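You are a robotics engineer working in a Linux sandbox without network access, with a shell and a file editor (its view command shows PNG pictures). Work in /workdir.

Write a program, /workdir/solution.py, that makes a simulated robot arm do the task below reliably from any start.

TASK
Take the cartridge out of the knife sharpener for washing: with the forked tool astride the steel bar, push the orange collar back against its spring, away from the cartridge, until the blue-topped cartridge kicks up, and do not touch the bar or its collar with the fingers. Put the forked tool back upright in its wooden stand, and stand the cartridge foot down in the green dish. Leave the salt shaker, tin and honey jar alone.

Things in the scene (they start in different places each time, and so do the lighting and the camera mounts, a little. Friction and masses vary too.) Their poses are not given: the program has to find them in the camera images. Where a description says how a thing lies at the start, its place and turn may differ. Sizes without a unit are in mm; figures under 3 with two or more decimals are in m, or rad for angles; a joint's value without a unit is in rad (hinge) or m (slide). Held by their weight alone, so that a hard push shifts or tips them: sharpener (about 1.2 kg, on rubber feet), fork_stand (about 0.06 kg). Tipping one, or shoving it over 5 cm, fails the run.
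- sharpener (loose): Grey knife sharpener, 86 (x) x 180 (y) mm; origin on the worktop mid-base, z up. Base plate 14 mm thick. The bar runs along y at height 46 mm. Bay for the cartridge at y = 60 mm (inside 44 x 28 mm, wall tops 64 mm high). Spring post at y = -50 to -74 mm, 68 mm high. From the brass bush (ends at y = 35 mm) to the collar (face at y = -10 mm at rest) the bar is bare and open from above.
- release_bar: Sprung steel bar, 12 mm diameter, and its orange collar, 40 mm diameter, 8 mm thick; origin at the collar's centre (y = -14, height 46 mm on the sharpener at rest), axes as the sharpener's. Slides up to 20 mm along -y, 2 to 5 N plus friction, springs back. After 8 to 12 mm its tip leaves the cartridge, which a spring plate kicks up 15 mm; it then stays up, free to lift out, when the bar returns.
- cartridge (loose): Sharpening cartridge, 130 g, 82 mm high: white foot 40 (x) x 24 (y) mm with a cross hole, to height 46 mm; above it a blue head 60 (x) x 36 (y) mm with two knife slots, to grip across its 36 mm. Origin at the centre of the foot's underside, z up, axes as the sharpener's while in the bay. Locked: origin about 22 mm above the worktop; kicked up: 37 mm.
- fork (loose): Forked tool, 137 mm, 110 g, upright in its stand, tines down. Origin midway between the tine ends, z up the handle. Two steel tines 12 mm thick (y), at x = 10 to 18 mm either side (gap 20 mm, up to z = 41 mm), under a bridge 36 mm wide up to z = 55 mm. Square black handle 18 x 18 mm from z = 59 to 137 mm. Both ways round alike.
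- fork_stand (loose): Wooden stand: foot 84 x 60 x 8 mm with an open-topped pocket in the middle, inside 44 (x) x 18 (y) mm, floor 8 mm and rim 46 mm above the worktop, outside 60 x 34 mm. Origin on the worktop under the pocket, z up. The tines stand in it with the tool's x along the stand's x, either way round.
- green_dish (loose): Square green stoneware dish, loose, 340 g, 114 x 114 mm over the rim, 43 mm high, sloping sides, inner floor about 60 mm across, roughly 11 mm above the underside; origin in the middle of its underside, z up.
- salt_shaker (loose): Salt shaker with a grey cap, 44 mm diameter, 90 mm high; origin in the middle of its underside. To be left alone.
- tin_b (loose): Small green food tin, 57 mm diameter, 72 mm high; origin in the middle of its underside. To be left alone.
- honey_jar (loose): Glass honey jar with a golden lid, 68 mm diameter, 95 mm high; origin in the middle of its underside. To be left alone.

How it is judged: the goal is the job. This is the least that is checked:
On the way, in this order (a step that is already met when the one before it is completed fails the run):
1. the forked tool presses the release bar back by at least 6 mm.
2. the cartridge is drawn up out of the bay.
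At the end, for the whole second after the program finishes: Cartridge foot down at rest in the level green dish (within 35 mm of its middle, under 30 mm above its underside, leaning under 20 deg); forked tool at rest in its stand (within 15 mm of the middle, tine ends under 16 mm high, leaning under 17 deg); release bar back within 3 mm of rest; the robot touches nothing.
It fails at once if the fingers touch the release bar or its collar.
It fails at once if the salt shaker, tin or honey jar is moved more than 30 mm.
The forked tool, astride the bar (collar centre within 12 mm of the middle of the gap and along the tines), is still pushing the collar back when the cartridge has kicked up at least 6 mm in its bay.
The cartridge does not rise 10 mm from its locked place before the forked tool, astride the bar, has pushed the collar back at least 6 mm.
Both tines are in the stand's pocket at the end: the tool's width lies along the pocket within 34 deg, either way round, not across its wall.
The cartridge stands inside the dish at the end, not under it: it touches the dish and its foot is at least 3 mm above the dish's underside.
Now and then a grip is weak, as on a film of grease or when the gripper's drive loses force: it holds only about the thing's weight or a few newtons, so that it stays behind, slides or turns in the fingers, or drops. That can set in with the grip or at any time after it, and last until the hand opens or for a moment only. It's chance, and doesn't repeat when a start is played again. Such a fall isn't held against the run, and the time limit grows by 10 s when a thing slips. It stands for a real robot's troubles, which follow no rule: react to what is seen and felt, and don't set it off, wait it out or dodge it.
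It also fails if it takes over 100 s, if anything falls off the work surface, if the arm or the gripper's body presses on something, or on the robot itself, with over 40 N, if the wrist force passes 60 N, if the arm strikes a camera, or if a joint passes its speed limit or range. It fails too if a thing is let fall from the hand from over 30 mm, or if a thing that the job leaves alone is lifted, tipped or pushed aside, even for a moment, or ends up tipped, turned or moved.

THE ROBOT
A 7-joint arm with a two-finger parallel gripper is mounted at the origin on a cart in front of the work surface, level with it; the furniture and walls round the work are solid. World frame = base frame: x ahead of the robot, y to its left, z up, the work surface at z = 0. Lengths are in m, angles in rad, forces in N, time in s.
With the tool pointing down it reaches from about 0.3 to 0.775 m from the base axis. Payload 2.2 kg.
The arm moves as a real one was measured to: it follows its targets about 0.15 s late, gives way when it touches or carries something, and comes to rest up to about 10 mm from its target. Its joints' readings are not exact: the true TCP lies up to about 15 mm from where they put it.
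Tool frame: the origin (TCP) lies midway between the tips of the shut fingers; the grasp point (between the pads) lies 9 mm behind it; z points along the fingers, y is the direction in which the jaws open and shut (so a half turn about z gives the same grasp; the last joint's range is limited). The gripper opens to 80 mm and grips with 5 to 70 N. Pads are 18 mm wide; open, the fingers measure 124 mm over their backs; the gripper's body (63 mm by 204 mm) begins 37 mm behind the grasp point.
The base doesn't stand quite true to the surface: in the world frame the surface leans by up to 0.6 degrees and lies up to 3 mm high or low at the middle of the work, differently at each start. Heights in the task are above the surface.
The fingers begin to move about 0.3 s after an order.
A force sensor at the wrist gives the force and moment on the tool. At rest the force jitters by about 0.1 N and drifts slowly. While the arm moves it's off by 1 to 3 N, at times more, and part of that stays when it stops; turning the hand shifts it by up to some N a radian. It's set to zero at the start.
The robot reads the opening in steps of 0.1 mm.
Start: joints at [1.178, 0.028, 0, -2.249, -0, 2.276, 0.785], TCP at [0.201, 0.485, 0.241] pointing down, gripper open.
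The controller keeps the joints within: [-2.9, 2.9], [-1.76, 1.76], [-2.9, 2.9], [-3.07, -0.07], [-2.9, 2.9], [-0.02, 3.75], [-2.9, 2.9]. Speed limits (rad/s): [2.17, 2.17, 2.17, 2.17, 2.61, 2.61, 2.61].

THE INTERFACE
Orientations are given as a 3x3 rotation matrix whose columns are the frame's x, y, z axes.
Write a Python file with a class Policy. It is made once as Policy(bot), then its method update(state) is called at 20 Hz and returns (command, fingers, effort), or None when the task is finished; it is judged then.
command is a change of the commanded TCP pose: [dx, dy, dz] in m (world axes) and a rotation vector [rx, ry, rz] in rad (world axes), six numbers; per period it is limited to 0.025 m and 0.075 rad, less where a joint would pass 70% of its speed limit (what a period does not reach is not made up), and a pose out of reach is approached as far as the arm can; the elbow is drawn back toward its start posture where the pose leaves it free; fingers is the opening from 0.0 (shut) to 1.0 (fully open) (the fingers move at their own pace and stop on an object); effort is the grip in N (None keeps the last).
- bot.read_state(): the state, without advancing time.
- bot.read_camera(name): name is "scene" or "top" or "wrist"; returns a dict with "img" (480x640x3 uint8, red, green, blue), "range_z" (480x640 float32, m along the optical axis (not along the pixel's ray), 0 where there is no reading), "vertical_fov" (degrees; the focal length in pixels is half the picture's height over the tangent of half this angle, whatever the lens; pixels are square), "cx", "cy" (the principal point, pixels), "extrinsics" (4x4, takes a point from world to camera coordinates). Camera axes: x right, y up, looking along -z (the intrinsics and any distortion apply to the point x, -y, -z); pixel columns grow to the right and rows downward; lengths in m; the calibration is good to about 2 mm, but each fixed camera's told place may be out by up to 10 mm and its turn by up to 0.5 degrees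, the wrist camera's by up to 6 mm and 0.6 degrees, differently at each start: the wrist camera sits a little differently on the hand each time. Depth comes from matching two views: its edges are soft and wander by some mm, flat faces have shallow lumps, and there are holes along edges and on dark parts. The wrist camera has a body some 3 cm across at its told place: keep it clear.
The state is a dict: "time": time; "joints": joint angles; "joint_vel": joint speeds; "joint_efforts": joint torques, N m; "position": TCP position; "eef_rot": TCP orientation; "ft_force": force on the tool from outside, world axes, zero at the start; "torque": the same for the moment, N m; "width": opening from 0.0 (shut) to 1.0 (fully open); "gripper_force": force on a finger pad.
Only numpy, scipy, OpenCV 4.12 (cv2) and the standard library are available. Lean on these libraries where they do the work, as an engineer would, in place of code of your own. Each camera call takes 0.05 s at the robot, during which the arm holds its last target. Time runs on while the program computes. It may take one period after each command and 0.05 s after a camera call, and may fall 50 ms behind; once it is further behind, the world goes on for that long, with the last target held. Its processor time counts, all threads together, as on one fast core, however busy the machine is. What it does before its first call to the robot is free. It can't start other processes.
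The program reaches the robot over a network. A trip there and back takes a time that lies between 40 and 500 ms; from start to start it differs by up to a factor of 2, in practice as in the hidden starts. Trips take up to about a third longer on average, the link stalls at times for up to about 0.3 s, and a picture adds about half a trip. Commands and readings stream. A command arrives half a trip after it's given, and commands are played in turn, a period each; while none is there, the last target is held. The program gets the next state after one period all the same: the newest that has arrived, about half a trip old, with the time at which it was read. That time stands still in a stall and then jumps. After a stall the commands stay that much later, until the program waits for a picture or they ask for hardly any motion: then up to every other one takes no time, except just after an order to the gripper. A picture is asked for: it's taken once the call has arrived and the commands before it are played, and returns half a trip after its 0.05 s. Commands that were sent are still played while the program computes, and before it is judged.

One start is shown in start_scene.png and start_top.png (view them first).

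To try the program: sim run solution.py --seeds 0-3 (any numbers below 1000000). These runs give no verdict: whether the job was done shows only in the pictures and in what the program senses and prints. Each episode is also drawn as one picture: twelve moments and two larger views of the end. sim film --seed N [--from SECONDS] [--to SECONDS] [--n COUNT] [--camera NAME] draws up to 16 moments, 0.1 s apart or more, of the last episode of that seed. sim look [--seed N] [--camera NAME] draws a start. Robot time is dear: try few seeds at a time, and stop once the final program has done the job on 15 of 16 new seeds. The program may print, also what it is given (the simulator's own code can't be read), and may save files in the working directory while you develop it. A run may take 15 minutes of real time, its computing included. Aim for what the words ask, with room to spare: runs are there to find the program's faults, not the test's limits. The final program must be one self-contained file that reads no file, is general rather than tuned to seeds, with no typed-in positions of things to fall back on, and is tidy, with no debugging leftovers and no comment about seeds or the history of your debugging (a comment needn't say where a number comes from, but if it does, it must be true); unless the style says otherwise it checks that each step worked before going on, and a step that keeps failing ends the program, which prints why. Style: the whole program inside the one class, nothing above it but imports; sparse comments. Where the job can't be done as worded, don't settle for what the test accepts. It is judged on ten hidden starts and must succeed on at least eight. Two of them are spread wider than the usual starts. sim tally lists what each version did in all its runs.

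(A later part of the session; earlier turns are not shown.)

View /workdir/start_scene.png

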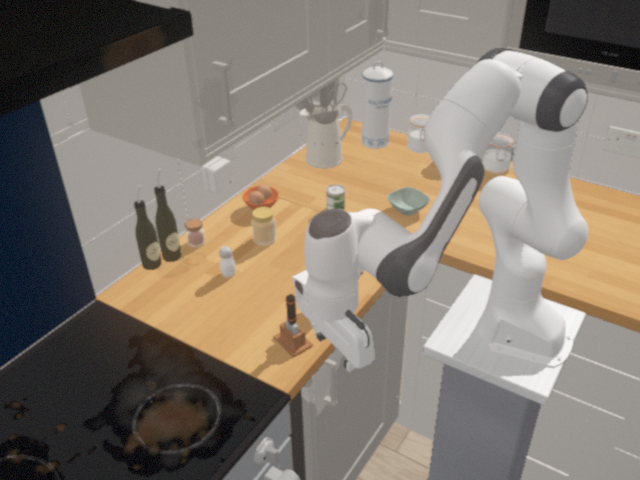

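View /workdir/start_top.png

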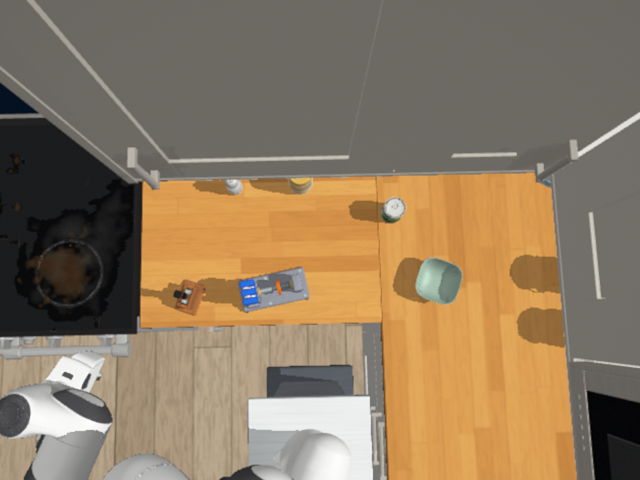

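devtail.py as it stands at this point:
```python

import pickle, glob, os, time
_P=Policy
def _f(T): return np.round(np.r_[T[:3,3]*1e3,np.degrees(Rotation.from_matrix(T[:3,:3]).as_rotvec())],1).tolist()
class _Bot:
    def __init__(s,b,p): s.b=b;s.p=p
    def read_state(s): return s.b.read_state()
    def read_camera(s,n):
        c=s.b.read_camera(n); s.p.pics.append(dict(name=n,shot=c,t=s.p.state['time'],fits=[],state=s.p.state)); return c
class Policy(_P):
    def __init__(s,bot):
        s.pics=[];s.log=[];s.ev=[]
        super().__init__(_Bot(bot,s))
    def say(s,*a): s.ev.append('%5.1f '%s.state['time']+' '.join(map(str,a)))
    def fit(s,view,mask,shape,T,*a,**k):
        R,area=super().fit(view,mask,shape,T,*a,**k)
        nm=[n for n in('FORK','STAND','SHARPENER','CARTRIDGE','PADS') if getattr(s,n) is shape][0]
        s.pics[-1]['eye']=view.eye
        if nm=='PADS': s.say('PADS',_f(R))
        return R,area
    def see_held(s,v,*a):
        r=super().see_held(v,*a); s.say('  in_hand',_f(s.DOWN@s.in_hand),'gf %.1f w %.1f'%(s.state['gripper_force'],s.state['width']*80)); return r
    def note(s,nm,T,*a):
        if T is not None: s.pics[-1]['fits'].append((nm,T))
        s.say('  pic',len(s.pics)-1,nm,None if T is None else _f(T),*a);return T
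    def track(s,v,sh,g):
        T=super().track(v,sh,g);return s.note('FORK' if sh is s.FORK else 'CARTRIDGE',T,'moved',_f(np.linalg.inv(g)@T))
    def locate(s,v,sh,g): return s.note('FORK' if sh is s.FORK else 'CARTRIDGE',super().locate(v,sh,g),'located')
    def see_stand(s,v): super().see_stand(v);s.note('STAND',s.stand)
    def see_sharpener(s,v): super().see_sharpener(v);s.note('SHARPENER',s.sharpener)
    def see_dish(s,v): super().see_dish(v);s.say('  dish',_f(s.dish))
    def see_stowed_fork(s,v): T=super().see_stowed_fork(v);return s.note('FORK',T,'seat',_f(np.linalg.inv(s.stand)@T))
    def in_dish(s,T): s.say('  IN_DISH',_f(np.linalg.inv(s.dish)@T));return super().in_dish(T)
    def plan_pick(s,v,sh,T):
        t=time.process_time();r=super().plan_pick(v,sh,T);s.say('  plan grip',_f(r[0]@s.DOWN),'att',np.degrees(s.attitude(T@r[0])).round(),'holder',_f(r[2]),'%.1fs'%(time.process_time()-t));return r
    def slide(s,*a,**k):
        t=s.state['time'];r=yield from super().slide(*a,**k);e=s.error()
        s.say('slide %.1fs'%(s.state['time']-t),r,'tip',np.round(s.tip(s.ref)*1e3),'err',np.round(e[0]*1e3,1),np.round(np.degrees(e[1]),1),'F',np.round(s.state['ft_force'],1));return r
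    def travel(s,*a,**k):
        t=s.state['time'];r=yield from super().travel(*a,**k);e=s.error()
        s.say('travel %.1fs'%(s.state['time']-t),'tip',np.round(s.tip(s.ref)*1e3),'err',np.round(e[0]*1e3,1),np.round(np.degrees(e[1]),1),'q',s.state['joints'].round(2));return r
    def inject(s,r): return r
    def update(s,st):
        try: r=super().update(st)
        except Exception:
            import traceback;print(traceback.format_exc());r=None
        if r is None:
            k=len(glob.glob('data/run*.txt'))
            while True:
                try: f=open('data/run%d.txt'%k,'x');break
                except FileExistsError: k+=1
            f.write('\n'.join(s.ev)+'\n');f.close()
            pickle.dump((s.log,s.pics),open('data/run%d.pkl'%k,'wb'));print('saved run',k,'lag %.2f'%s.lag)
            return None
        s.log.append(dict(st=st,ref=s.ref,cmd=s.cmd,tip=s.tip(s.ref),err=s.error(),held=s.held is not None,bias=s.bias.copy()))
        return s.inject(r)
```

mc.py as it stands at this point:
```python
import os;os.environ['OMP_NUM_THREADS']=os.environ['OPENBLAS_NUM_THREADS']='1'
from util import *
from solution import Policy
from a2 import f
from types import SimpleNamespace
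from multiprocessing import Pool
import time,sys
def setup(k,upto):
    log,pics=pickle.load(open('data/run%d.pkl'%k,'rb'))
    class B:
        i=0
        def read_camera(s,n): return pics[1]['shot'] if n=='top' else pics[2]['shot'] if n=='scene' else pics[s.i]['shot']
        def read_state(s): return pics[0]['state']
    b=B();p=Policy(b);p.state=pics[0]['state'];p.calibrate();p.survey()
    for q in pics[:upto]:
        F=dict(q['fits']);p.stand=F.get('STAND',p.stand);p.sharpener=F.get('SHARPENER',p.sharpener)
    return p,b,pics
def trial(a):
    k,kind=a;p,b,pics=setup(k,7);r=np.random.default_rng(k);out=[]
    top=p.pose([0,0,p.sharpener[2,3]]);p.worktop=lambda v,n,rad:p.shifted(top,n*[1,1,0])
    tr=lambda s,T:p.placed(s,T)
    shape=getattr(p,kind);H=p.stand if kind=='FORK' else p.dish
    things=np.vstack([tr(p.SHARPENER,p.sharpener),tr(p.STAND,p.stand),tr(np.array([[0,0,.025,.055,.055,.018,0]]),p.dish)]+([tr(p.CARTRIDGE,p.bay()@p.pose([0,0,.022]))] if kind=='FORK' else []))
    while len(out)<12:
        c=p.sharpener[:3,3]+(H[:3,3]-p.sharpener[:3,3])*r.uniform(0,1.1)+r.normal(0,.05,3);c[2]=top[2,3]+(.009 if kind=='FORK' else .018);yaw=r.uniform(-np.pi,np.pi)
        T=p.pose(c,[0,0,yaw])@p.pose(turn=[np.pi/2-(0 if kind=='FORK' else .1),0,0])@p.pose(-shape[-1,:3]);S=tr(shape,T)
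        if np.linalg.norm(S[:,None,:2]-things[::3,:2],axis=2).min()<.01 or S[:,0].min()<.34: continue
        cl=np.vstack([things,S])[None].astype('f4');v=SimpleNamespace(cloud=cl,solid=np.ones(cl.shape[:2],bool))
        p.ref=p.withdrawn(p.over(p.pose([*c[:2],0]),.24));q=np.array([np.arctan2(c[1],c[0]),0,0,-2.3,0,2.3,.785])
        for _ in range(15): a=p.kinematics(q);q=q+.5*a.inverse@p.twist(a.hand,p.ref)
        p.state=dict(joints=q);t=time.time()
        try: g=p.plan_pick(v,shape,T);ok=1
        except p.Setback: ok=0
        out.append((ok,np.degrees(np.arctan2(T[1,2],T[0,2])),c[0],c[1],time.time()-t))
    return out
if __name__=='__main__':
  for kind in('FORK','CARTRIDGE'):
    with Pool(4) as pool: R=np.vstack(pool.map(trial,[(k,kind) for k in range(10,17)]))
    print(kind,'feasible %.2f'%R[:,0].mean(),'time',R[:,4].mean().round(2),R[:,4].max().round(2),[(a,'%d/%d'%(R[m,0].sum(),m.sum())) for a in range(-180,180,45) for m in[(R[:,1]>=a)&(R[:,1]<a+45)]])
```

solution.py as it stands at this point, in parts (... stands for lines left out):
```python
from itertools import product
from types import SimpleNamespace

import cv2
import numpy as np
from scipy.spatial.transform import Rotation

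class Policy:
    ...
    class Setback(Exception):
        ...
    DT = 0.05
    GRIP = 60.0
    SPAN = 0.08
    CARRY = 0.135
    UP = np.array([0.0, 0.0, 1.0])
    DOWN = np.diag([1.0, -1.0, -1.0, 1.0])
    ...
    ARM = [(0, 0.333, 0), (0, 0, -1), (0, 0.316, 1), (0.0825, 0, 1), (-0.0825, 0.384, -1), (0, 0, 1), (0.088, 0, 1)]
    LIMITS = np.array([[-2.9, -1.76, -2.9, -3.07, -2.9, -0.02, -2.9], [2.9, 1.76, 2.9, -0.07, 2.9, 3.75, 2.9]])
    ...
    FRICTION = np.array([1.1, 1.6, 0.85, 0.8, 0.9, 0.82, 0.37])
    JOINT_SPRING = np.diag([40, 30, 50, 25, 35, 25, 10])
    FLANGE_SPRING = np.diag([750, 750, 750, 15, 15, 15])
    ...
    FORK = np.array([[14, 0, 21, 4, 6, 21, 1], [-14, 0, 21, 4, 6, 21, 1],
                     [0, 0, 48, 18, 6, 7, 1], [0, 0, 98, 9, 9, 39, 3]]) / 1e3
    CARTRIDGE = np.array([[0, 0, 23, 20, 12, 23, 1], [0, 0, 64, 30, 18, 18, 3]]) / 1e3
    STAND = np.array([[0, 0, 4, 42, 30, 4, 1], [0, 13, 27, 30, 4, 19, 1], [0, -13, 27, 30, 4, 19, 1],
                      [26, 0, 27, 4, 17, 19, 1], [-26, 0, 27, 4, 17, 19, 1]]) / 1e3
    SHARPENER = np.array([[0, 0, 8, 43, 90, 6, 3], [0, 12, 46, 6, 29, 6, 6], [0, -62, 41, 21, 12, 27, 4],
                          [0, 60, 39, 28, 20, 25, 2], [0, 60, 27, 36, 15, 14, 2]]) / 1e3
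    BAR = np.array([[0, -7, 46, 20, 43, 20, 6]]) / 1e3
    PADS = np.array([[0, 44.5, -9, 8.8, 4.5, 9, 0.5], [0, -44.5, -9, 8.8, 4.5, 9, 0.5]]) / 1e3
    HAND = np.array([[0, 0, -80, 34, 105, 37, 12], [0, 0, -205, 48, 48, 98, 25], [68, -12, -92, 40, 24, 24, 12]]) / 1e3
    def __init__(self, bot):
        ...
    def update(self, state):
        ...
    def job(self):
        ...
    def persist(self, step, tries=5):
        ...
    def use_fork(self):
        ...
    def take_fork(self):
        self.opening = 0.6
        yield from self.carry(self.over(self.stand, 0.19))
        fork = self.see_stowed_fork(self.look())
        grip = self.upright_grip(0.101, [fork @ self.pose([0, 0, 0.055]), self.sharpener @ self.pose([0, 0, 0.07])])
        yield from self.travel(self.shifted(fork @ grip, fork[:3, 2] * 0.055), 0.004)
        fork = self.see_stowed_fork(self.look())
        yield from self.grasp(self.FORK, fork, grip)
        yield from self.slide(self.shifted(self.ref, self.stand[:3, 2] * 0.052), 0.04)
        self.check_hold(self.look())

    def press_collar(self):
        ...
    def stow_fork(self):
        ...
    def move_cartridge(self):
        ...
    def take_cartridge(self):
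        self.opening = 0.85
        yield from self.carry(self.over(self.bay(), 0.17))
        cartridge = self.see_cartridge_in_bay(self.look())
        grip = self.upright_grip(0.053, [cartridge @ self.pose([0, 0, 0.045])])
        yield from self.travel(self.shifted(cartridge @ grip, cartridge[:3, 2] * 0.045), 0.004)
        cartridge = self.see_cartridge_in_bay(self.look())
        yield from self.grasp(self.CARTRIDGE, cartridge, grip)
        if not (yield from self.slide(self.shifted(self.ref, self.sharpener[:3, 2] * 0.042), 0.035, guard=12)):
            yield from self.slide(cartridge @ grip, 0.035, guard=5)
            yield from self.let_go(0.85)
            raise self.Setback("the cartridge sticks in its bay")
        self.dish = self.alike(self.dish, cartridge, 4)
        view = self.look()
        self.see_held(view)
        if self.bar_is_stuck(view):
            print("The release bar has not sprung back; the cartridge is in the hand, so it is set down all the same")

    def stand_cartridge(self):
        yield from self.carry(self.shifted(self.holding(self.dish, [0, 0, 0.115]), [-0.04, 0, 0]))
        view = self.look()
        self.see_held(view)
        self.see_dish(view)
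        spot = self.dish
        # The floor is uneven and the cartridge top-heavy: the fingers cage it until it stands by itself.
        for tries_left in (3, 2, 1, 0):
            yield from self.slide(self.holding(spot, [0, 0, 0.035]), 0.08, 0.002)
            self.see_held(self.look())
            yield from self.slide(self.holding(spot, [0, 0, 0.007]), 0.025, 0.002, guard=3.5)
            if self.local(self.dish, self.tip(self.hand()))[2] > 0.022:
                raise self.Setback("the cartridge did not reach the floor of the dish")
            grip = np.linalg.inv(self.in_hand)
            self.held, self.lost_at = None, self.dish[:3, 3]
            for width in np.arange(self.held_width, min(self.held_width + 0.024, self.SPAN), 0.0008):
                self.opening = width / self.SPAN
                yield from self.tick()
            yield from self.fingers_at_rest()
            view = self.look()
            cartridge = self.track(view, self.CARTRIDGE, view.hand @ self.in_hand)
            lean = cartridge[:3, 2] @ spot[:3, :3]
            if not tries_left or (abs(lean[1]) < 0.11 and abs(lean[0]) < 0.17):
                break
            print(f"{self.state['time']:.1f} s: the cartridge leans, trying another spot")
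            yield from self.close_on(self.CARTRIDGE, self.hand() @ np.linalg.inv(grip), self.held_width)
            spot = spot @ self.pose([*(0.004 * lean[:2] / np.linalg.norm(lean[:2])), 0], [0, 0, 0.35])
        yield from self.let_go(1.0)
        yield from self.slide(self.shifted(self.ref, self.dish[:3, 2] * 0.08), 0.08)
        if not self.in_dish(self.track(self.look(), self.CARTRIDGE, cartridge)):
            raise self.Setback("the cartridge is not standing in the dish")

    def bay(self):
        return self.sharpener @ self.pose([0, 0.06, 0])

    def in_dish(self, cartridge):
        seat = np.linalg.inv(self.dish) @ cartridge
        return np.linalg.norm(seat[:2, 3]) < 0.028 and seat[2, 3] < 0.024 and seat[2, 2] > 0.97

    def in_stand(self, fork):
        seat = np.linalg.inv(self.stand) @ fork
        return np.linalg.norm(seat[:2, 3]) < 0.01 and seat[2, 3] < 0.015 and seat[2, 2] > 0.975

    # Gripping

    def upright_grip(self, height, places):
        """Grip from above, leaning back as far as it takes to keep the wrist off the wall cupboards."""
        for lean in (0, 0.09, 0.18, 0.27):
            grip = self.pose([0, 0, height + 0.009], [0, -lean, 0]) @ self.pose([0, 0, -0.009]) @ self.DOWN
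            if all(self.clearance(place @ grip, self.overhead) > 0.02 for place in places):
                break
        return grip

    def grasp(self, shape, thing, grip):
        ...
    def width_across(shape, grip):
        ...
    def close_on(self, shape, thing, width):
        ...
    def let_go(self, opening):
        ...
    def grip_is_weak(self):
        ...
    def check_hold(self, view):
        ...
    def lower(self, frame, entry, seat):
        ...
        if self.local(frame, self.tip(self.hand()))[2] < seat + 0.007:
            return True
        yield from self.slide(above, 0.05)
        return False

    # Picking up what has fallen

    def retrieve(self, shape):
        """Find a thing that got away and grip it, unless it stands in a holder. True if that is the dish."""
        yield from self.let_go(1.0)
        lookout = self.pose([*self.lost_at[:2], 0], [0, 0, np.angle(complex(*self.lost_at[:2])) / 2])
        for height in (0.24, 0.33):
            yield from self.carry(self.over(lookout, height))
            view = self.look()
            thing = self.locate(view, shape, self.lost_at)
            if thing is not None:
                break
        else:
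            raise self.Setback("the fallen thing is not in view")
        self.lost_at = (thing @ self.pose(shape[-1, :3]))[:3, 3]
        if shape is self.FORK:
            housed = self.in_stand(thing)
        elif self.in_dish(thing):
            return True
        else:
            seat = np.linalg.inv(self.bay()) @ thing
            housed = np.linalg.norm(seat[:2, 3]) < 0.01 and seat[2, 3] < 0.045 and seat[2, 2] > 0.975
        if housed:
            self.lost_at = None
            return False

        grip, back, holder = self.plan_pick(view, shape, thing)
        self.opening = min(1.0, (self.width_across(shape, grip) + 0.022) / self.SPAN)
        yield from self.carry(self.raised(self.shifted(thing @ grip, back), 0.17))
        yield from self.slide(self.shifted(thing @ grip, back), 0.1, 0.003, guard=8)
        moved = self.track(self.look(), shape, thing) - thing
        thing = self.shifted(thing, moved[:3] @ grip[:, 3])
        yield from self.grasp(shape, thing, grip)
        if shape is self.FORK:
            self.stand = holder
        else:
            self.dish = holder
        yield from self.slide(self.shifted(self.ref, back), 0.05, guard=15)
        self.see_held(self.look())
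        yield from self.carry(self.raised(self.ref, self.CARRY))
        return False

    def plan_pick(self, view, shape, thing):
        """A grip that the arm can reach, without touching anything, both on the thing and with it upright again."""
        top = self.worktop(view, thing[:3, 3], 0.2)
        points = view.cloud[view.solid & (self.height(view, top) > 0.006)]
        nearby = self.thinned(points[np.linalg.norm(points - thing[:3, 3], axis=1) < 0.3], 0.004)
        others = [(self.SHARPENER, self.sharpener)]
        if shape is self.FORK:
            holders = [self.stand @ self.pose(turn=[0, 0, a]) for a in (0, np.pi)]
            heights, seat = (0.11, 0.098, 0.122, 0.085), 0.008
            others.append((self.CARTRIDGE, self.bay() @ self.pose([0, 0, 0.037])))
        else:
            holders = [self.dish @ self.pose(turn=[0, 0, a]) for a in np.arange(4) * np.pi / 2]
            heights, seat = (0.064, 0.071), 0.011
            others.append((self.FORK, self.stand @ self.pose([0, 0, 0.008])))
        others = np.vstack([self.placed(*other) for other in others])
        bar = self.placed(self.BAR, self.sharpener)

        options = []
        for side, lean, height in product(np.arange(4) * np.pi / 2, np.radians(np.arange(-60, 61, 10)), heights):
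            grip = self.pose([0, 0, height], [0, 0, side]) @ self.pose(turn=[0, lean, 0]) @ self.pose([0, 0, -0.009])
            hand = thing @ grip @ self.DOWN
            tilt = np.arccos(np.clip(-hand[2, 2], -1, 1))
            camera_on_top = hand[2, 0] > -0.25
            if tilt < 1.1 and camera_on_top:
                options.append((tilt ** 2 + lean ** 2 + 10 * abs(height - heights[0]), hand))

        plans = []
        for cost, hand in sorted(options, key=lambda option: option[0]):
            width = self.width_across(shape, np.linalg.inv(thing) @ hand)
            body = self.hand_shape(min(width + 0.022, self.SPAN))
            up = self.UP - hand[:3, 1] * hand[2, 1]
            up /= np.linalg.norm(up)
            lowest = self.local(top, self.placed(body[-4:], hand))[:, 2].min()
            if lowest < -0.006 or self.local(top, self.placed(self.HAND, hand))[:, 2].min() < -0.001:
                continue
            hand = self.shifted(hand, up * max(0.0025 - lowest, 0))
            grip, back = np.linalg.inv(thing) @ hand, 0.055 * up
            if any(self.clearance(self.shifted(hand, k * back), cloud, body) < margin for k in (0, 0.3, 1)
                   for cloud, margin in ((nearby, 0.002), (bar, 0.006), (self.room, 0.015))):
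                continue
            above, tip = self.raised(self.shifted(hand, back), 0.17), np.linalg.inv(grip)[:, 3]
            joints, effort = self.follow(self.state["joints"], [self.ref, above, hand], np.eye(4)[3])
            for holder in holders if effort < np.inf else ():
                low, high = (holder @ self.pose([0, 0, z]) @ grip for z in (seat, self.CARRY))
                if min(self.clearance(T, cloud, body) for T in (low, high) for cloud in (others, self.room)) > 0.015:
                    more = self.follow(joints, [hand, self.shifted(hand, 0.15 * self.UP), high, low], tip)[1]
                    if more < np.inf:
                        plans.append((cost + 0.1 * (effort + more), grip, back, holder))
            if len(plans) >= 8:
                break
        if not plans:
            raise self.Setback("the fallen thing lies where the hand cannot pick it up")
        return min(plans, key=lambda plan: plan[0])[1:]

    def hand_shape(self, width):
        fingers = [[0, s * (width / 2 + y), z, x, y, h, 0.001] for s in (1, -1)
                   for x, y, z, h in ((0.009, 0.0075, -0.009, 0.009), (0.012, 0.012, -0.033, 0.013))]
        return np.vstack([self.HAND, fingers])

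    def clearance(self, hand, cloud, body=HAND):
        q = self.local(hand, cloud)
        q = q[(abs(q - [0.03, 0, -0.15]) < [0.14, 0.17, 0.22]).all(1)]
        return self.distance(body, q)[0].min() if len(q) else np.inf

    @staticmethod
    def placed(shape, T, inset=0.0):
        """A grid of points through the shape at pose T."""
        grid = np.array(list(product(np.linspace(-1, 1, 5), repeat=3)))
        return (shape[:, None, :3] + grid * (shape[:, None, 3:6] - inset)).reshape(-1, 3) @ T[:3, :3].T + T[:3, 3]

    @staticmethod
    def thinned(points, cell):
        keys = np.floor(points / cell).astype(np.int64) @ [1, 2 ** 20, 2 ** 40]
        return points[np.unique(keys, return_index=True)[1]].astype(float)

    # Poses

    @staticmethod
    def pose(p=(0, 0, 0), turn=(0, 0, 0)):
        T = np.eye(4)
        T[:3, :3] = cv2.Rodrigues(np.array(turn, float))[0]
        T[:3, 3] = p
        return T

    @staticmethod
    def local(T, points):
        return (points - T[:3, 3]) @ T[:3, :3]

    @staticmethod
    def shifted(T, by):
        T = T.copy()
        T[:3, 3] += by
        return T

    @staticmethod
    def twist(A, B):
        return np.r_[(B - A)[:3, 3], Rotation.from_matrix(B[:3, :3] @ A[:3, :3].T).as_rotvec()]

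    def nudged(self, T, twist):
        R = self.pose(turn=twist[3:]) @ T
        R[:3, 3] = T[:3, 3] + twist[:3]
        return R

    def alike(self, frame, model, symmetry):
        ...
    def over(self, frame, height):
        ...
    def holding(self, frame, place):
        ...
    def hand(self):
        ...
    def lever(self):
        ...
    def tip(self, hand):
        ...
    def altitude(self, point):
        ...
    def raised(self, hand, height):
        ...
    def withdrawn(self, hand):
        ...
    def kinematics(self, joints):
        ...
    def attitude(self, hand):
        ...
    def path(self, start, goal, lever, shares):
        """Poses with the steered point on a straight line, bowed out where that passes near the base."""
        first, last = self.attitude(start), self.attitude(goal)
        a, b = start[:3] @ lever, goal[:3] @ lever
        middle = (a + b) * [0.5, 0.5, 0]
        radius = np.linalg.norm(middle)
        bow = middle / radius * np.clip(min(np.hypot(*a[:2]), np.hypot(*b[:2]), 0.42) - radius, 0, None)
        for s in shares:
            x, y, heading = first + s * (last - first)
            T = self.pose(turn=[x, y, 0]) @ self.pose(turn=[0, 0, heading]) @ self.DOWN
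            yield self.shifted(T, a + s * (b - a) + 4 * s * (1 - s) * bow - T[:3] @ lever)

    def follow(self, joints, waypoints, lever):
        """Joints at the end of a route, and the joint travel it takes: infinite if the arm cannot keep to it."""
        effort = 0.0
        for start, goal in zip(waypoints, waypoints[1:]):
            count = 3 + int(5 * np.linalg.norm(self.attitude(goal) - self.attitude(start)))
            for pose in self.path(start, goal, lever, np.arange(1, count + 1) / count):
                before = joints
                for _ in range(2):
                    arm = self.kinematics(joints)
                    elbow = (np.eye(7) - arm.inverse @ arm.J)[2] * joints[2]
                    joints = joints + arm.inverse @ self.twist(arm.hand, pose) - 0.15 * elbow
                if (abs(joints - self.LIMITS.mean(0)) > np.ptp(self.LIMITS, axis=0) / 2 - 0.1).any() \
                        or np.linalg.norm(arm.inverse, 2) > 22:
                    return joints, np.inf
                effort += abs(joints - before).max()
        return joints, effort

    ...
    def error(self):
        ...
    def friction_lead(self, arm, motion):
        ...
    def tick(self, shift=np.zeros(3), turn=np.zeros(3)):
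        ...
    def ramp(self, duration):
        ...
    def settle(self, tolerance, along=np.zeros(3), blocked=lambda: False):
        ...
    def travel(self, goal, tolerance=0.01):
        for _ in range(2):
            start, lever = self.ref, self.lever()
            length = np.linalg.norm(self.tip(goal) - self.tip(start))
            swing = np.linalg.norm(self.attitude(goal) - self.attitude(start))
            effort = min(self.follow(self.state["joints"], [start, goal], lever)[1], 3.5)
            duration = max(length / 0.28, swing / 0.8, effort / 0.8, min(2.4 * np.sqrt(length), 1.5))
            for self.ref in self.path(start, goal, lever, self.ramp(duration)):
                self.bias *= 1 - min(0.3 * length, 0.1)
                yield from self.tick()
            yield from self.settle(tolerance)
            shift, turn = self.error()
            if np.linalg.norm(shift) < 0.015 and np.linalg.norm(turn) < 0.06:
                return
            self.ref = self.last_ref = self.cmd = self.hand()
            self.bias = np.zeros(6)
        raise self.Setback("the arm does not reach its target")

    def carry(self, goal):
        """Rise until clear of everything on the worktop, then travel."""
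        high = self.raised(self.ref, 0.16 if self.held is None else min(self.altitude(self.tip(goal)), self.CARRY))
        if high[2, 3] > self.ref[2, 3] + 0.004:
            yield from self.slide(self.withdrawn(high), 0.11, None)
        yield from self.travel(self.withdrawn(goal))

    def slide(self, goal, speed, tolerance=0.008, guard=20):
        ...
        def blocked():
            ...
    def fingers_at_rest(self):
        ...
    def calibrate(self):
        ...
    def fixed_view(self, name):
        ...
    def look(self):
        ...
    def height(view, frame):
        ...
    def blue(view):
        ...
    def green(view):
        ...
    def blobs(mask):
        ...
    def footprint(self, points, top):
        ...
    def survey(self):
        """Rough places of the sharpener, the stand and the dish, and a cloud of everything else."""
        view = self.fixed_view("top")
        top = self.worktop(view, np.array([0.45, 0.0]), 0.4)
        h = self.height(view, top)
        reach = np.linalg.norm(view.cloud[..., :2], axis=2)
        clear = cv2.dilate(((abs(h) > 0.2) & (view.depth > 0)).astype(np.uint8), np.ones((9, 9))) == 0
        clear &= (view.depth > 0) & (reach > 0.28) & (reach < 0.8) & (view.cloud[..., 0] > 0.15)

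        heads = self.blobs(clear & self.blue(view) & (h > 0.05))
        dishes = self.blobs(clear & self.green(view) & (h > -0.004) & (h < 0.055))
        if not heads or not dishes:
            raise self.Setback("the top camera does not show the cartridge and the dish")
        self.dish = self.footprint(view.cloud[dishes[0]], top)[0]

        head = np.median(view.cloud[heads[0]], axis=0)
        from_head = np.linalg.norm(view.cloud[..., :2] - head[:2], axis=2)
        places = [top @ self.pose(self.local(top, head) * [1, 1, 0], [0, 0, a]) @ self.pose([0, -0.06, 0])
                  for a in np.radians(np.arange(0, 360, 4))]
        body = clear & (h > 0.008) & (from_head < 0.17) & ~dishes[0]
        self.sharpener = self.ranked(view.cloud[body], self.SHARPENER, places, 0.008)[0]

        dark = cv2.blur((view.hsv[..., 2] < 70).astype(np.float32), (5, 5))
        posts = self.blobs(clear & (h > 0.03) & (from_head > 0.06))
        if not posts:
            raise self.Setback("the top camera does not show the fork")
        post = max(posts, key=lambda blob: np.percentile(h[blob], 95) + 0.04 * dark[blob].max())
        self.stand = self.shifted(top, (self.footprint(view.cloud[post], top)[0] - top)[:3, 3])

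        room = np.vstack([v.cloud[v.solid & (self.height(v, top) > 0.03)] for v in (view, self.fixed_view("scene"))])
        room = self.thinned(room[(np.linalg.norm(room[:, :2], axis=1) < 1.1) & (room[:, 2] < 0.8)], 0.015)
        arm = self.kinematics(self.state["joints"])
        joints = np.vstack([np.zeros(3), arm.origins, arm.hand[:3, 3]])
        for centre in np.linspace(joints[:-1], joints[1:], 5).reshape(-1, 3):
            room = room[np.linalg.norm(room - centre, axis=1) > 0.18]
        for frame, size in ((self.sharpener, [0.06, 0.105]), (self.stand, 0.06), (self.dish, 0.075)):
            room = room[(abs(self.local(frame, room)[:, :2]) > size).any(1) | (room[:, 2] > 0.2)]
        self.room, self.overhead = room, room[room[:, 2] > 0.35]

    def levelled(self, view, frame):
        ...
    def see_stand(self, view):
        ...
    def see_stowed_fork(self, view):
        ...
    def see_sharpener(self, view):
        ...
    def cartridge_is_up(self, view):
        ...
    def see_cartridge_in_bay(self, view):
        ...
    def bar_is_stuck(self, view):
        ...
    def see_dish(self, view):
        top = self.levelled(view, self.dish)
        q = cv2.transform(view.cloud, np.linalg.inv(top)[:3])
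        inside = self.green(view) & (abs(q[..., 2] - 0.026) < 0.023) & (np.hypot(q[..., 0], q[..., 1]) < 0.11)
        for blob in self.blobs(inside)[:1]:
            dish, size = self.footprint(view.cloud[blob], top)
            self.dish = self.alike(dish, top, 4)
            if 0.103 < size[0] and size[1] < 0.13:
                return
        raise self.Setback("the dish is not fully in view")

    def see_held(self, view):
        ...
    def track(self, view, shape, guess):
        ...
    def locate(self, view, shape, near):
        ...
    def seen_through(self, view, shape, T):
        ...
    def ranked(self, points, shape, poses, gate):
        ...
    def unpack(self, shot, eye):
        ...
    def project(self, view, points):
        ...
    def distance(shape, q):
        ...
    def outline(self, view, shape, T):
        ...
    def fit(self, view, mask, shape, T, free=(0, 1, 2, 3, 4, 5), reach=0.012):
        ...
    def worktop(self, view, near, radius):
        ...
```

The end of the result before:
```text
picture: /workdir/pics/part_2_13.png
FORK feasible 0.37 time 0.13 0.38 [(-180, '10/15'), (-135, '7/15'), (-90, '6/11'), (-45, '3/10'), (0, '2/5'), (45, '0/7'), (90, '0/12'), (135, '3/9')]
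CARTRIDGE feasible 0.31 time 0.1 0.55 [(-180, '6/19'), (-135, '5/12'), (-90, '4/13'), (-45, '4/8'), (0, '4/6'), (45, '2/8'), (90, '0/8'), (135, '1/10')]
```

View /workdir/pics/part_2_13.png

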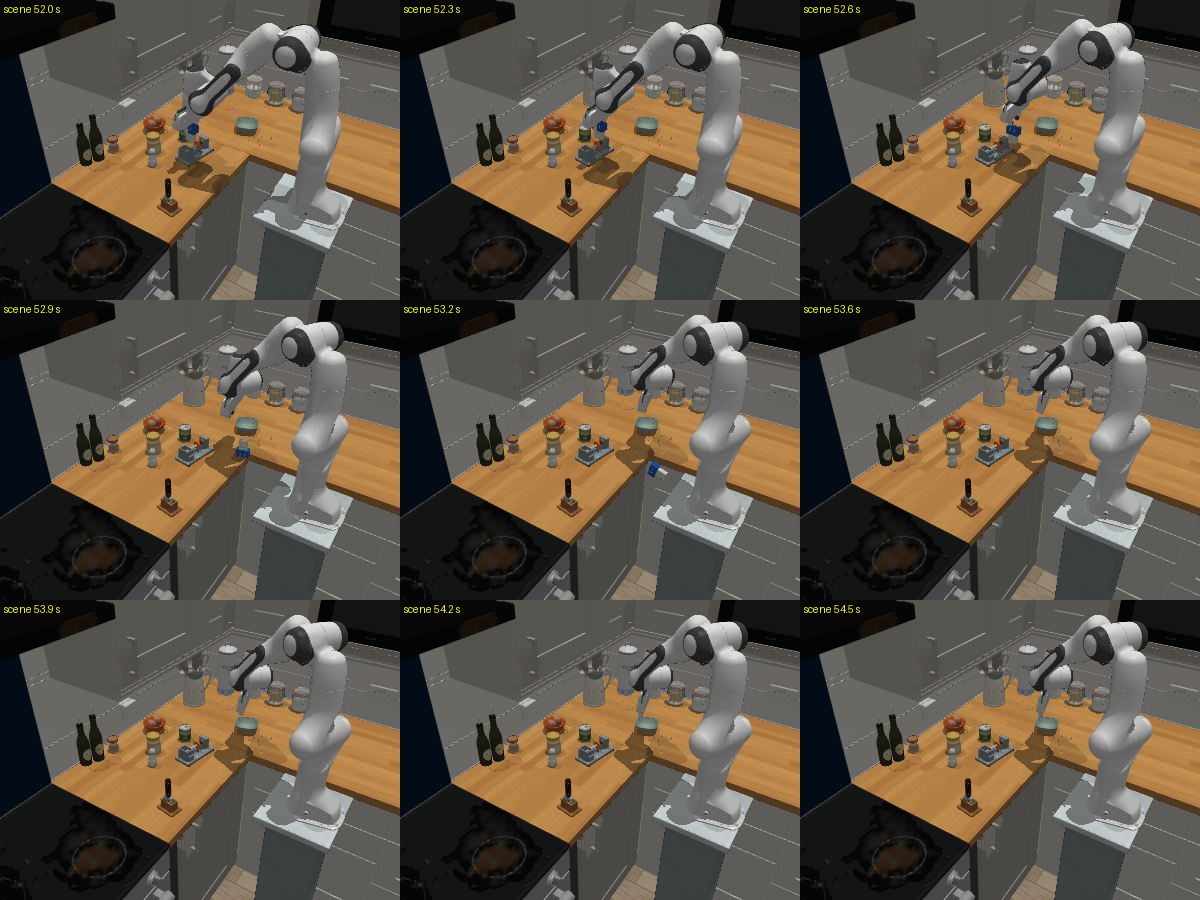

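```bash
cd /workdir; cat > mc2.py <<'E'
import re,collections
src=open('solution.py').read()
src=src.replace('''-0.001:
                continue''','''-0.001:
                WHY.append('0table');continue''').replace('''(self.room, 0.015))):
                continue''','''(self.room, 0.015))):
                WHY.append('1clutter');continue''').replace('''                    return joints, np.inf''','''                    WHY.append(('2pick' if len(waypoints)==3 else '4place%d'%[w is start for w in waypoints].index(True))+str(np.flatnonzero(abs(joints - self.LIMITS.mean(0)) > np.ptp(self.LIMITS, axis=0) / 2 - 0.1)+1));return joints, np.inf''').replace('''                low, high = (holder''','''                WHY.append('3holder');low, high = (holder''')
src=src.replace("        options = []\n","        options = [];WHY.clear()\n").replace("        if not plans:\n","        if not plans:\n            print(round(np.degrees(np.arctan2(thing[1,2],thing[0,2]))),thing[:2,3].round(2),holders[0][:2,3].round(2),dict(collections.Counter(WHY)))\n")
g={'WHY':[],'collections':collections};exec(src,g)
import mc;mc.Policy=g['Policy']
for k in(11,13,15): mc.trial((k,'FORK'))
print()
for k in(12,14): mc.trial((k,'CARTRIDGE'))
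E
python3 mc2.py
```

```text
-165 [ 0.64 -0.15] [ 0.48 -0.23] {'1clutter': 12, '0table': 4}
-157 [ 0.68 -0.23] [ 0.48 -0.23] {'1clutter': 12, '0table': 4}
-24 [ 0.42 -0.13] [ 0.48 -0.23] {'1clutter': 12, '0table': 4}
-21 [ 0.4  -0.14] [ 0.48 -0.23] {'1clutter': 12, '0table': 4}
121 [ 0.63 -0.3 ] [ 0.48 -0.23] {'1clutter': 12, '0table': 4}
132 [ 0.62 -0.27] [ 0.48 -0.23] {'1clutter': 12, '0table': 4}
-13 [ 0.4  -0.14] [ 0.48 -0.23] {'1clutter': 12, '0table': 4}
67 [ 0.37 -0.17] [ 0.48 -0.23] {'1clutter': 10, '0table': 4, '2pick[7]': 2}
79 [ 0.44 -0.12] [ 0.48 -0.23] {'1clutter': 12, '0table': 4}
85 [ 0.43 -0.46] [ 0.35 -0.35] {'1clutter': 11, '2pick[7]': 1, '0table': 4}
101 [ 0.55 -0.29] [ 0.35 -0.35] {'1clutter': 12, '0table': 4}
44 [ 0.46 -0.3 ] [ 0.35 -0.35] {'1clutter': 12, '0table': 4}
-82 [ 0.39 -0.2 ] [ 0.35 -0.35] {'1clutter': 12, '0table': 4}
133 [ 0.48 -0.38] [ 0.35 -0.35] {'1clutter': 12, '0table': 4}
166 [ 0.51 -0.26] [ 0.35 -0.35] {'2pick[]': 4, '1clutter': 8, '0table': 4}
102 [ 0.49 -0.33] [ 0.35 -0.35] {'1clutter': 11, '0table': 4, '2pick[7]': 1}
-128 [ 0.59 -0.11] [ 0.35 -0.35] {'1clutter': 12, '0table': 4}
97 [ 0.51 -0.32] [ 0.37 -0.3 ] {'2pick[7]': 11, '0table': 4, '1clutter': 1}
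116 [ 0.47 -0.22] [ 0.37 -0.3 ] {'2pick[7]': 11, '0table': 4, '1clutter': 1}
-46 [ 0.36 -0.12] [ 0.37 -0.3 ] {'1clutter': 12, '0table': 4}
96 [ 0.48 -0.29] [ 0.37 -0.3 ] {'2pick[7]': 11, '0table': 4, '1clutter': 1}
-148 [ 0.5  -0.17] [ 0.37 -0.3 ] {'1clutter': 12, '0table': 4}

-144 [0.58 0.13] [0.52 0.31] {'1clutter': 8}
158 [0.6  0.15] [0.52 0.31] {'1clutter': 8}
113 [0.51 0.13] [0.52 0.31] {'1clutter': 8}
119 [0.58 0.14] [0.52 0.31] {'1clutter': 8}
127 [0.55 0.1 ] [0.52 0.31] {'1clutter': 8}
177 [0.54 0.1 ] [0.52 0.31] {'1clutter': 7, '2pick[]': 1}
-90 [0.57 0.02] [0.52 0.31] {'1clutter': 8}
92 [ 0.6  -0.14] [0.52 0.31] {'1clutter': 8}
105 [0.48 0.11] [0.52 0.31] {'1clutter': 8}
-162 [0.52 0.22] [0.42 0.31] {'1clutter': 8}
-29 [0.44 0.18] [0.42 0.31] {'1clutter': 8}
-6 [0.44 0.18] [0.42 0.31] {'1clutter': 8}
89 [0.53 0.11] [0.42 0.31] {'2pick[7]': 6, '1clutter': 2}
-154 [0.52 0.22] [0.42 0.31] {'1clutter': 8}
142 [0.48 0.17] [0.42 0.31] {'1clutter': 8}
-91 [0.44 0.16] [0.42 0.31] {'1clutter': 8}
-61 [0.48 0.21] [0.42 0.31] {'1clutter': 8}
-157 [0.47 0.23] [0.42 0.31] {'1clutter': 8}
-179 [0.59 0.17] [0.42 0.31] {'1clutter': 8}
```

```bash
cd /workdir; python3 - <<'E'
s=open('solution.py').read()
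def cut(a,b,new):
    global s
    i=s.index(a);j=s.index(b,i);s=s[:i]+new+s[j:]
def rep(a,b):
    global s
    assert s.count(a)==1,(a,s.count(a));s=s.replace(a,b)
cut('    def retrieve(self','    def hand_shape','''    def retrieve(self, shape):
        """Find a thing that got away and grip it, unless it stands in a holder. True if that is the dish."""
        yield from self.let_go(1.0)
        for _ in range(3):
            view, thing = yield from self.search(shape)
            if shape is self.CARTRIDGE and self.in_dish(thing):
                return True
            if self.in_stand(thing) if shape is self.FORK else self.in_bay(thing):
                self.lost_at = None
                return False
            plan = self.plan_pick(view, shape, thing)
            yield from self.pick(shape, thing, plan)
            if plan.holder is None:
                yield from self.lay_down(plan.target)
            elif shape is self.FORK:
                self.stand = plan.holder
                return False
            else:
                self.dish = plan.holder
                return False
        raise self.Setback("the fallen thing cannot be stood up")

    def search(self, shape):
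        lookout = self.pose([*self.lost_at[:2], 0], [0, 0, np.arctan2(self.lost_at[1], self.lost_at[0]) / 2])
        for height in (0.22, 0.33):
            yield from self.carry(self.over(lookout, height))
            view = self.look()
            thing = self.locate(view, shape, self.lost_at)
            if thing is not None:
                self.lost_at = thing[:3] @ [*shape[-1, :3], 1]
                return view, thing
        raise self.Setback("the fallen thing is not in view")

    def pick(self, shape, thing, plan):
        self.opening = self.opening_for(shape, plan.grip) / self.SPAN
        yield from self.carry(self.raised(self.shifted(thing @ plan.grip, plan.back), 0.17))
        # The arm's readings err differently in the new posture, so look again on the way down.
        for share in (1.8, 0.8):
            yield from self.slide(self.shifted(thing @ plan.grip, share * plan.back), 0.1, 0.004, guard=8)
            moved = self.track(self.look(), shape, thing) - thing
            thing = self.shifted(thing, moved[:3] @ plan.grip[:, 3])
        yield from self.grasp(shape, thing, plan.grip)
        yield from self.slide(self.shifted(self.ref, plan.back), 0.06, guard=15)
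        self.see_held(self.look())

    def lay_down(self, target):
        yield from self.carry(self.raised(self.holding(target, [0, 0, 0]), self.CARRY))
        top = self.levelled(self.look(), target)
        goal = self.holding(target, [0, 0, 0])
        solids = np.vstack([self.placed(self.held, target), self.placed(self.hand_shape(self.held_width), goal)])
        goal = self.shifted(goal, self.UP * (0.001 - self.local(top, solids)[:, 2].min()))
        yield from self.slide(self.shifted(goal, 0.015 * self.UP), 0.1, None, guard=8)
        yield from self.slide(goal, 0.03, 0.003, guard=4)
        self.lost_at = goal[:3, 3]
        yield from self.let_go(min(1.0, (self.held_width + 0.022) / self.SPAN))

    def plan_pick(self, view, shape, thing):
        """A pick after which the thing can be stood in its holder, or else laid where such a pick exists."""
        top = self.worktop(view, thing[:3, 3], 0.2)
        points = view.cloud[view.solid & (self.height(view, top) > 0.006)]
        nearby = self.thinned(points[np.linalg.norm(points - thing[:3, 3], axis=1) < 0.3], 0.004)
        others = self.others(shape)
        holder, turns, seat = (self.stand, 2, 0.008) if shape is self.FORK else (self.dish, 4, 0.011)
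        seats = [holder @ self.pose([0, 0, seat], [0, 0, 2 * np.pi * k / turns]) for k in range(turns)]

        grips = list(self.free_grips(shape, thing, top, nearby))
        plans = list(islice(self.routes(thing, grips, seats, others), 8))
        if plans:
            plan = min(plans, key=lambda plan: plan.cost)
            plan.holder = plan.target @ self.pose([0, 0, -seat])
            return plan

        spots = sorted(self.spots, key=lambda spot: np.linalg.norm(spot - thing[:3, 3]) if grips else 0)
        for spot, heading in product(spots[:10] if grips else [], (-2.3, -1.6, 3.0, -0.9)):
            ground = self.pose([*spot[:2], top[2, 3]], [0, 0, np.arctan2(spot[1], spot[0]) + heading + np.pi / 2])
            flat = ground @ self.pose([0, 0, shape[-1, 4]], [np.pi / 2, 0, 0]) @ self.pose([0, 0, -0.7 * shape[-1, 2]])
            around = np.vstack([others, self.placed(shape, flat)])
            if next(self.routes(flat, self.free_grips(shape, flat, ground, around, 1), seats, others), None):
                faces = [flat, flat @ self.pose(turn=[0, 0, np.pi])]
                if shape is self.FORK:
                    faces += [self.shifted(T @ self.pose(turn=[0, 0, np.pi / 2]), 0.009 * self.UP) for T in faces]
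                for plan in self.routes(thing, grips, faces, others):
                    return plan
        raise self.Setback("the fallen thing lies where the hand cannot pick it up")

    def others(self, shape):
        """Points on the things of the job other than `shape`."""
        other = (self.CARTRIDGE, self.bay(), 0.037) if shape is self.FORK else (self.FORK, self.stand, 0.008)
        return np.vstack([self.placed(other[0], other[1] @ self.pose([0, 0, other[2]])),
                          self.placed(self.SHARPENER, self.sharpener), self.placed(self.BAR, self.sharpener),
                          self.placed(self.STAND, self.stand), self.placed(self.DISH, self.dish)])

    def free_grips(self, shape, thing, top, nearby, places=None):
        """Grips on the thing as it lies that touch nothing else, the least tilted first."""
        heights = ((0.11, 0.098, 0.122, 0.085, 0.072) if shape is self.FORK else (0.064, 0.071, 0.057))[:places]
        options = []
        for side, lean, height in product(np.arange(4) * np.pi / 2, np.radians(np.arange(-130, 131, 10)), heights):
            hand = thing @ self.grip_at(height, lean, side)
            tilt = np.arccos(np.clip(-hand[2, 2], -1, 1))
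            camera_on_top = hand[2, 0] > -0.4
            if tilt < 1.1 and camera_on_top:
                options.append((tilt ** 2 + min(lean ** 2, 1.3) + 10 * abs(height - heights[0]), hand))
        bar = self.placed(self.BAR, self.sharpener)
        for cost, hand in sorted(options, key=lambda option: option[0]):
            body = self.hand_shape(self.opening_for(shape, np.linalg.inv(thing) @ hand))
            up = self.UP - hand[:3, 1] * hand[2, 1]
            up /= np.linalg.norm(up)
            lowest = self.local(top, self.placed(body, hand))[:, 2].min()
            hand = self.shifted(hand, up * max(0.0025 - lowest, 0))
            if lowest > -0.006 and all(self.clearance(self.shifted(hand, z * up), cloud, body) > margin
                                       for cloud, margin in ((nearby, 0.002), (bar, 0.006), (self.room, 0.015))
                                       for z in (0, 0.02, 0.055)):
                yield SimpleNamespace(cost=cost, grip=np.linalg.inv(thing) @ hand, back=0.055 * up, body=body)

    def routes(self, thing, grips, targets, others):
        """The pairs of a grip and a target pose for the thing that the arm can carry out."""
        for option in grips:
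            hand, joints = thing @ option.grip, None
            for target in targets:
                low = target @ option.grip
                high = self.shifted(low, 0.13 * self.UP)
                if low[2, 2] > -0.48 or low[2, 3] < 0.05 and low[2, 0] < -0.4 or any(
                        self.clearance(T, cloud, option.body) < 0.012
                        for T in (low, high) for cloud in (others, self.room)):
                    continue
                if joints is None:
                    above = self.raised(self.shifted(hand, option.back), 0.17)
                    joints, effort = self.follow(self.state["joints"], [self.ref, above, hand], np.eye(4)[3])
                if effort == np.inf:
                    break
                route = [hand, self.shifted(hand, 0.13 * self.UP), high, low]
                cost = option.cost + 0.1 * (effort + self.follow(joints, route, np.linalg.inv(option.grip)[:, 3])[1])
                if cost < np.inf:
                    yield SimpleNamespace(cost=cost, grip=option.grip, back=option.back, target=target, holder=None)

    def opening_for(self, shape, grip):
        return min(self.width_across(shape, grip) + 0.022, self.SPAN)

''')
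rep("spots = sorted(self.spots, key=lambda spot: np.linalg.norm(spot - thing[:3, 3]) if grips else 0)","spots = sorted(self.spots, key=lambda spot: np.linalg.norm(spot - thing[:3, 3]))")
rep("import product","import islice, product")
rep("    PADS =","    DISH = np.array([[0, 0, 22, 57, 57, 21, 5]]) / 1e3\n    PADS =")
cut('    def upright_grip','    def grasp','''    def grip_at(self, height, lean=0.0, side=0.0):
        """Hand pose on a thing, with the middle of the pads at `height` on its axis."""
        pads = self.pose([0, 0, height], [0, 0, side]) @ self.pose(turn=[0, lean, 0])
        return pads @ self.pose([0, 0, -0.009]) @ self.DOWN

    def roomiest(self, options, hands, cloud, enough):
        """The first option whose hand poses all stay `enough` off the cloud; failing that, the best."""
        return max(options, key=lambda option: min(enough, *(self.clearance(T, cloud) for T in hands(option))))

''')
rep('''        grip = self.upright_grip(0.101, [fork @ self.pose([0, 0, 0.055]), self.sharpener @ self.pose([0, 0, 0.07])])
''','''        places = [fork @ self.pose([0, 0, 0.055]), self.sharpener @ self.pose([0, 0, 0.07])]
        grips = [self.grip_at(0.11, lean) for lean in (0, -0.09, -0.18, -0.27)]
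        grip = self.roomiest(grips, lambda g: [T @ g for T in places], self.overhead, 0.02)
''')
rep('''        grip = self.upright_grip(0.053, [cartridge @ self.pose([0, 0, 0.045])])
''','''        places = [cartridge, cartridge @ self.pose([0, 0, 0.045])]
        grips = [self.grip_at(height, lean) for lean in (0, -0.15, 0.15, -0.3, 0.3, -0.45) for height in (0.062, 0.072)]
        around = np.vstack([self.room, self.placed(self.FORK, self.stand @ self.pose([0, 0, 0.008]))])
        grips.append(self.grip_at(0.064, 0, np.pi / 2))
        grip = self.roomiest(grips, lambda g: [T @ g for T in places], around, 0.012)
        self.opening = min(1.0, (self.width_across(self.CARTRIDGE, grip) + 0.032) / self.SPAN)
''')
rep('''            yield from self.let_go(0.85)
            raise self.Setback("the cartridge sticks in its bay")
        self.dish = self.alike(self.dish, cartridge, 4)
''','''            yield from self.let_go(1.0)
            raise self.Setback("the cartridge sticks in its bay")
        turns = [self.alike(self.dish, cartridge, 4) @ self.pose(turn=[0, 0, a]) for a in (0, 0.4, -0.4, 0.8, -0.8)]
        self.dish = self.roomiest(turns, lambda T: [self.holding(T, [0, 0, 0.011])], around, 0.012)
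''')
rep('''        yield from self.carry(self.shifted(self.holding(self.dish, [0, 0, 0.115]), [-0.04, 0, 0]))
''','''        way = np.linspace(self.tip(self.ref), self.dish[:3, 3], 20)
        over_fork = np.linalg.norm((way - self.stand[:3, 3])[:, :2], axis=1).min() < 0.08
        above = self.holding(self.dish, [0, 0, 0.16 if over_fork else 0.115])
        yield from self.carry(self.shifted(above, -0.03 * above[:3, 0] * [1, 1, 0]))
''')
rep("min(self.altitude(self.tip(goal)), self.CARRY))","min(self.altitude(self.tip(goal)), 0.16))")
rep('''            dish, size = self.footprint(view.cloud[blob], top)
            self.dish = self.alike(dish, top, 4)
''','''            dish, size = self.footprint(view.cloud[blob], top)
            self.dish = self.shifted(top, (dish - top)[:3, 3])
''')
rep('''    def in_stand(''','''    def in_bay(self, cartridge):
        seat = np.linalg.inv(self.bay()) @ cartridge
        return np.linalg.norm(seat[:2, 3]) < 0.012 and seat[2, 3] < 0.045 and seat[2, 2] > 0.975

    def in_stand(''')
rep("duration = max(length / 0.28,","speed = 0.28 if self.held is None else 0.16\n            duration = max(length / speed,")
rep("np.hypot(*b[:2]), 0.42)","np.hypot(*b[:2]), 0.46)")
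rep('''        room = np.vstack([v.cloud''','''        bare = cv2.medianBlur((abs(h) < 0.011).astype(np.uint8), 5)
        space = cv2.distanceTransform(bare, cv2.DIST_L2, 3) * view.depth / view.focal
        self.spots = self.thinned(view.cloud[clear & (space > 0.08) & (abs(reach - 0.52) < 0.1)], 0.06)

        room = np.vstack([v.cloud''')
rep('''and a cloud of everything else."""''','''the bare spots, and a cloud of all the rest."""''')
open('solution.py','w').write(s)
s=open('devtail.py').read()
s=s.replace("_f(r[0]@s.DOWN),'att',np.degrees(s.attitude(T@r[0])).round(),'holder',_f(r[2])","_f(r.grip@s.DOWN),'att',np.degrees(s.attitude(T@r.grip)).round(),'direct',r.holder is not None,'target',_f(r.target)")
open('devtail.py','w').write(s)
s=open('mc.py').read()
s=s.replace("ok=1","ok=1 if g.holder is not None else 2").replace("'feasible %.2f'%R[:,0].mean()","'none/direct/two-stage',np.bincount(R[:,0].astype(int))").replace("R[m,0].sum()","(R[m,0]>0).sum()").replace("    return out","    print(k,len(p.spots),end='; ');return out")
open('mc.py','w').write(s)
E
python3 mc.py
```

```text
12 85; 14 71; 11 73; 15 90; 10 95; 13 74; 16 78; FORK none/direct/two-stage [20 37 27] time 0.61 2.79 [(-180, '14/15'), (-135, '10/15'), (-90, '9/11'), (-45, '6/10'), (0, '5/5'), (45, '4/7'), (90, '10/12'), (135, '6/9')]
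13 74; 14 71; 11 73; 10 95; 15 90; 12 85; 16 78; CARTRIDGE none/direct/two-stage [18 31 35] time 0.45 3.32 [(-180, '13/19'), (-135, '8/12'), (-90, '10/13'), (-45, '6/8'), (0, '5/6'), (45, '8/8'), (90, '8/8'), (135, '8/10')]
```

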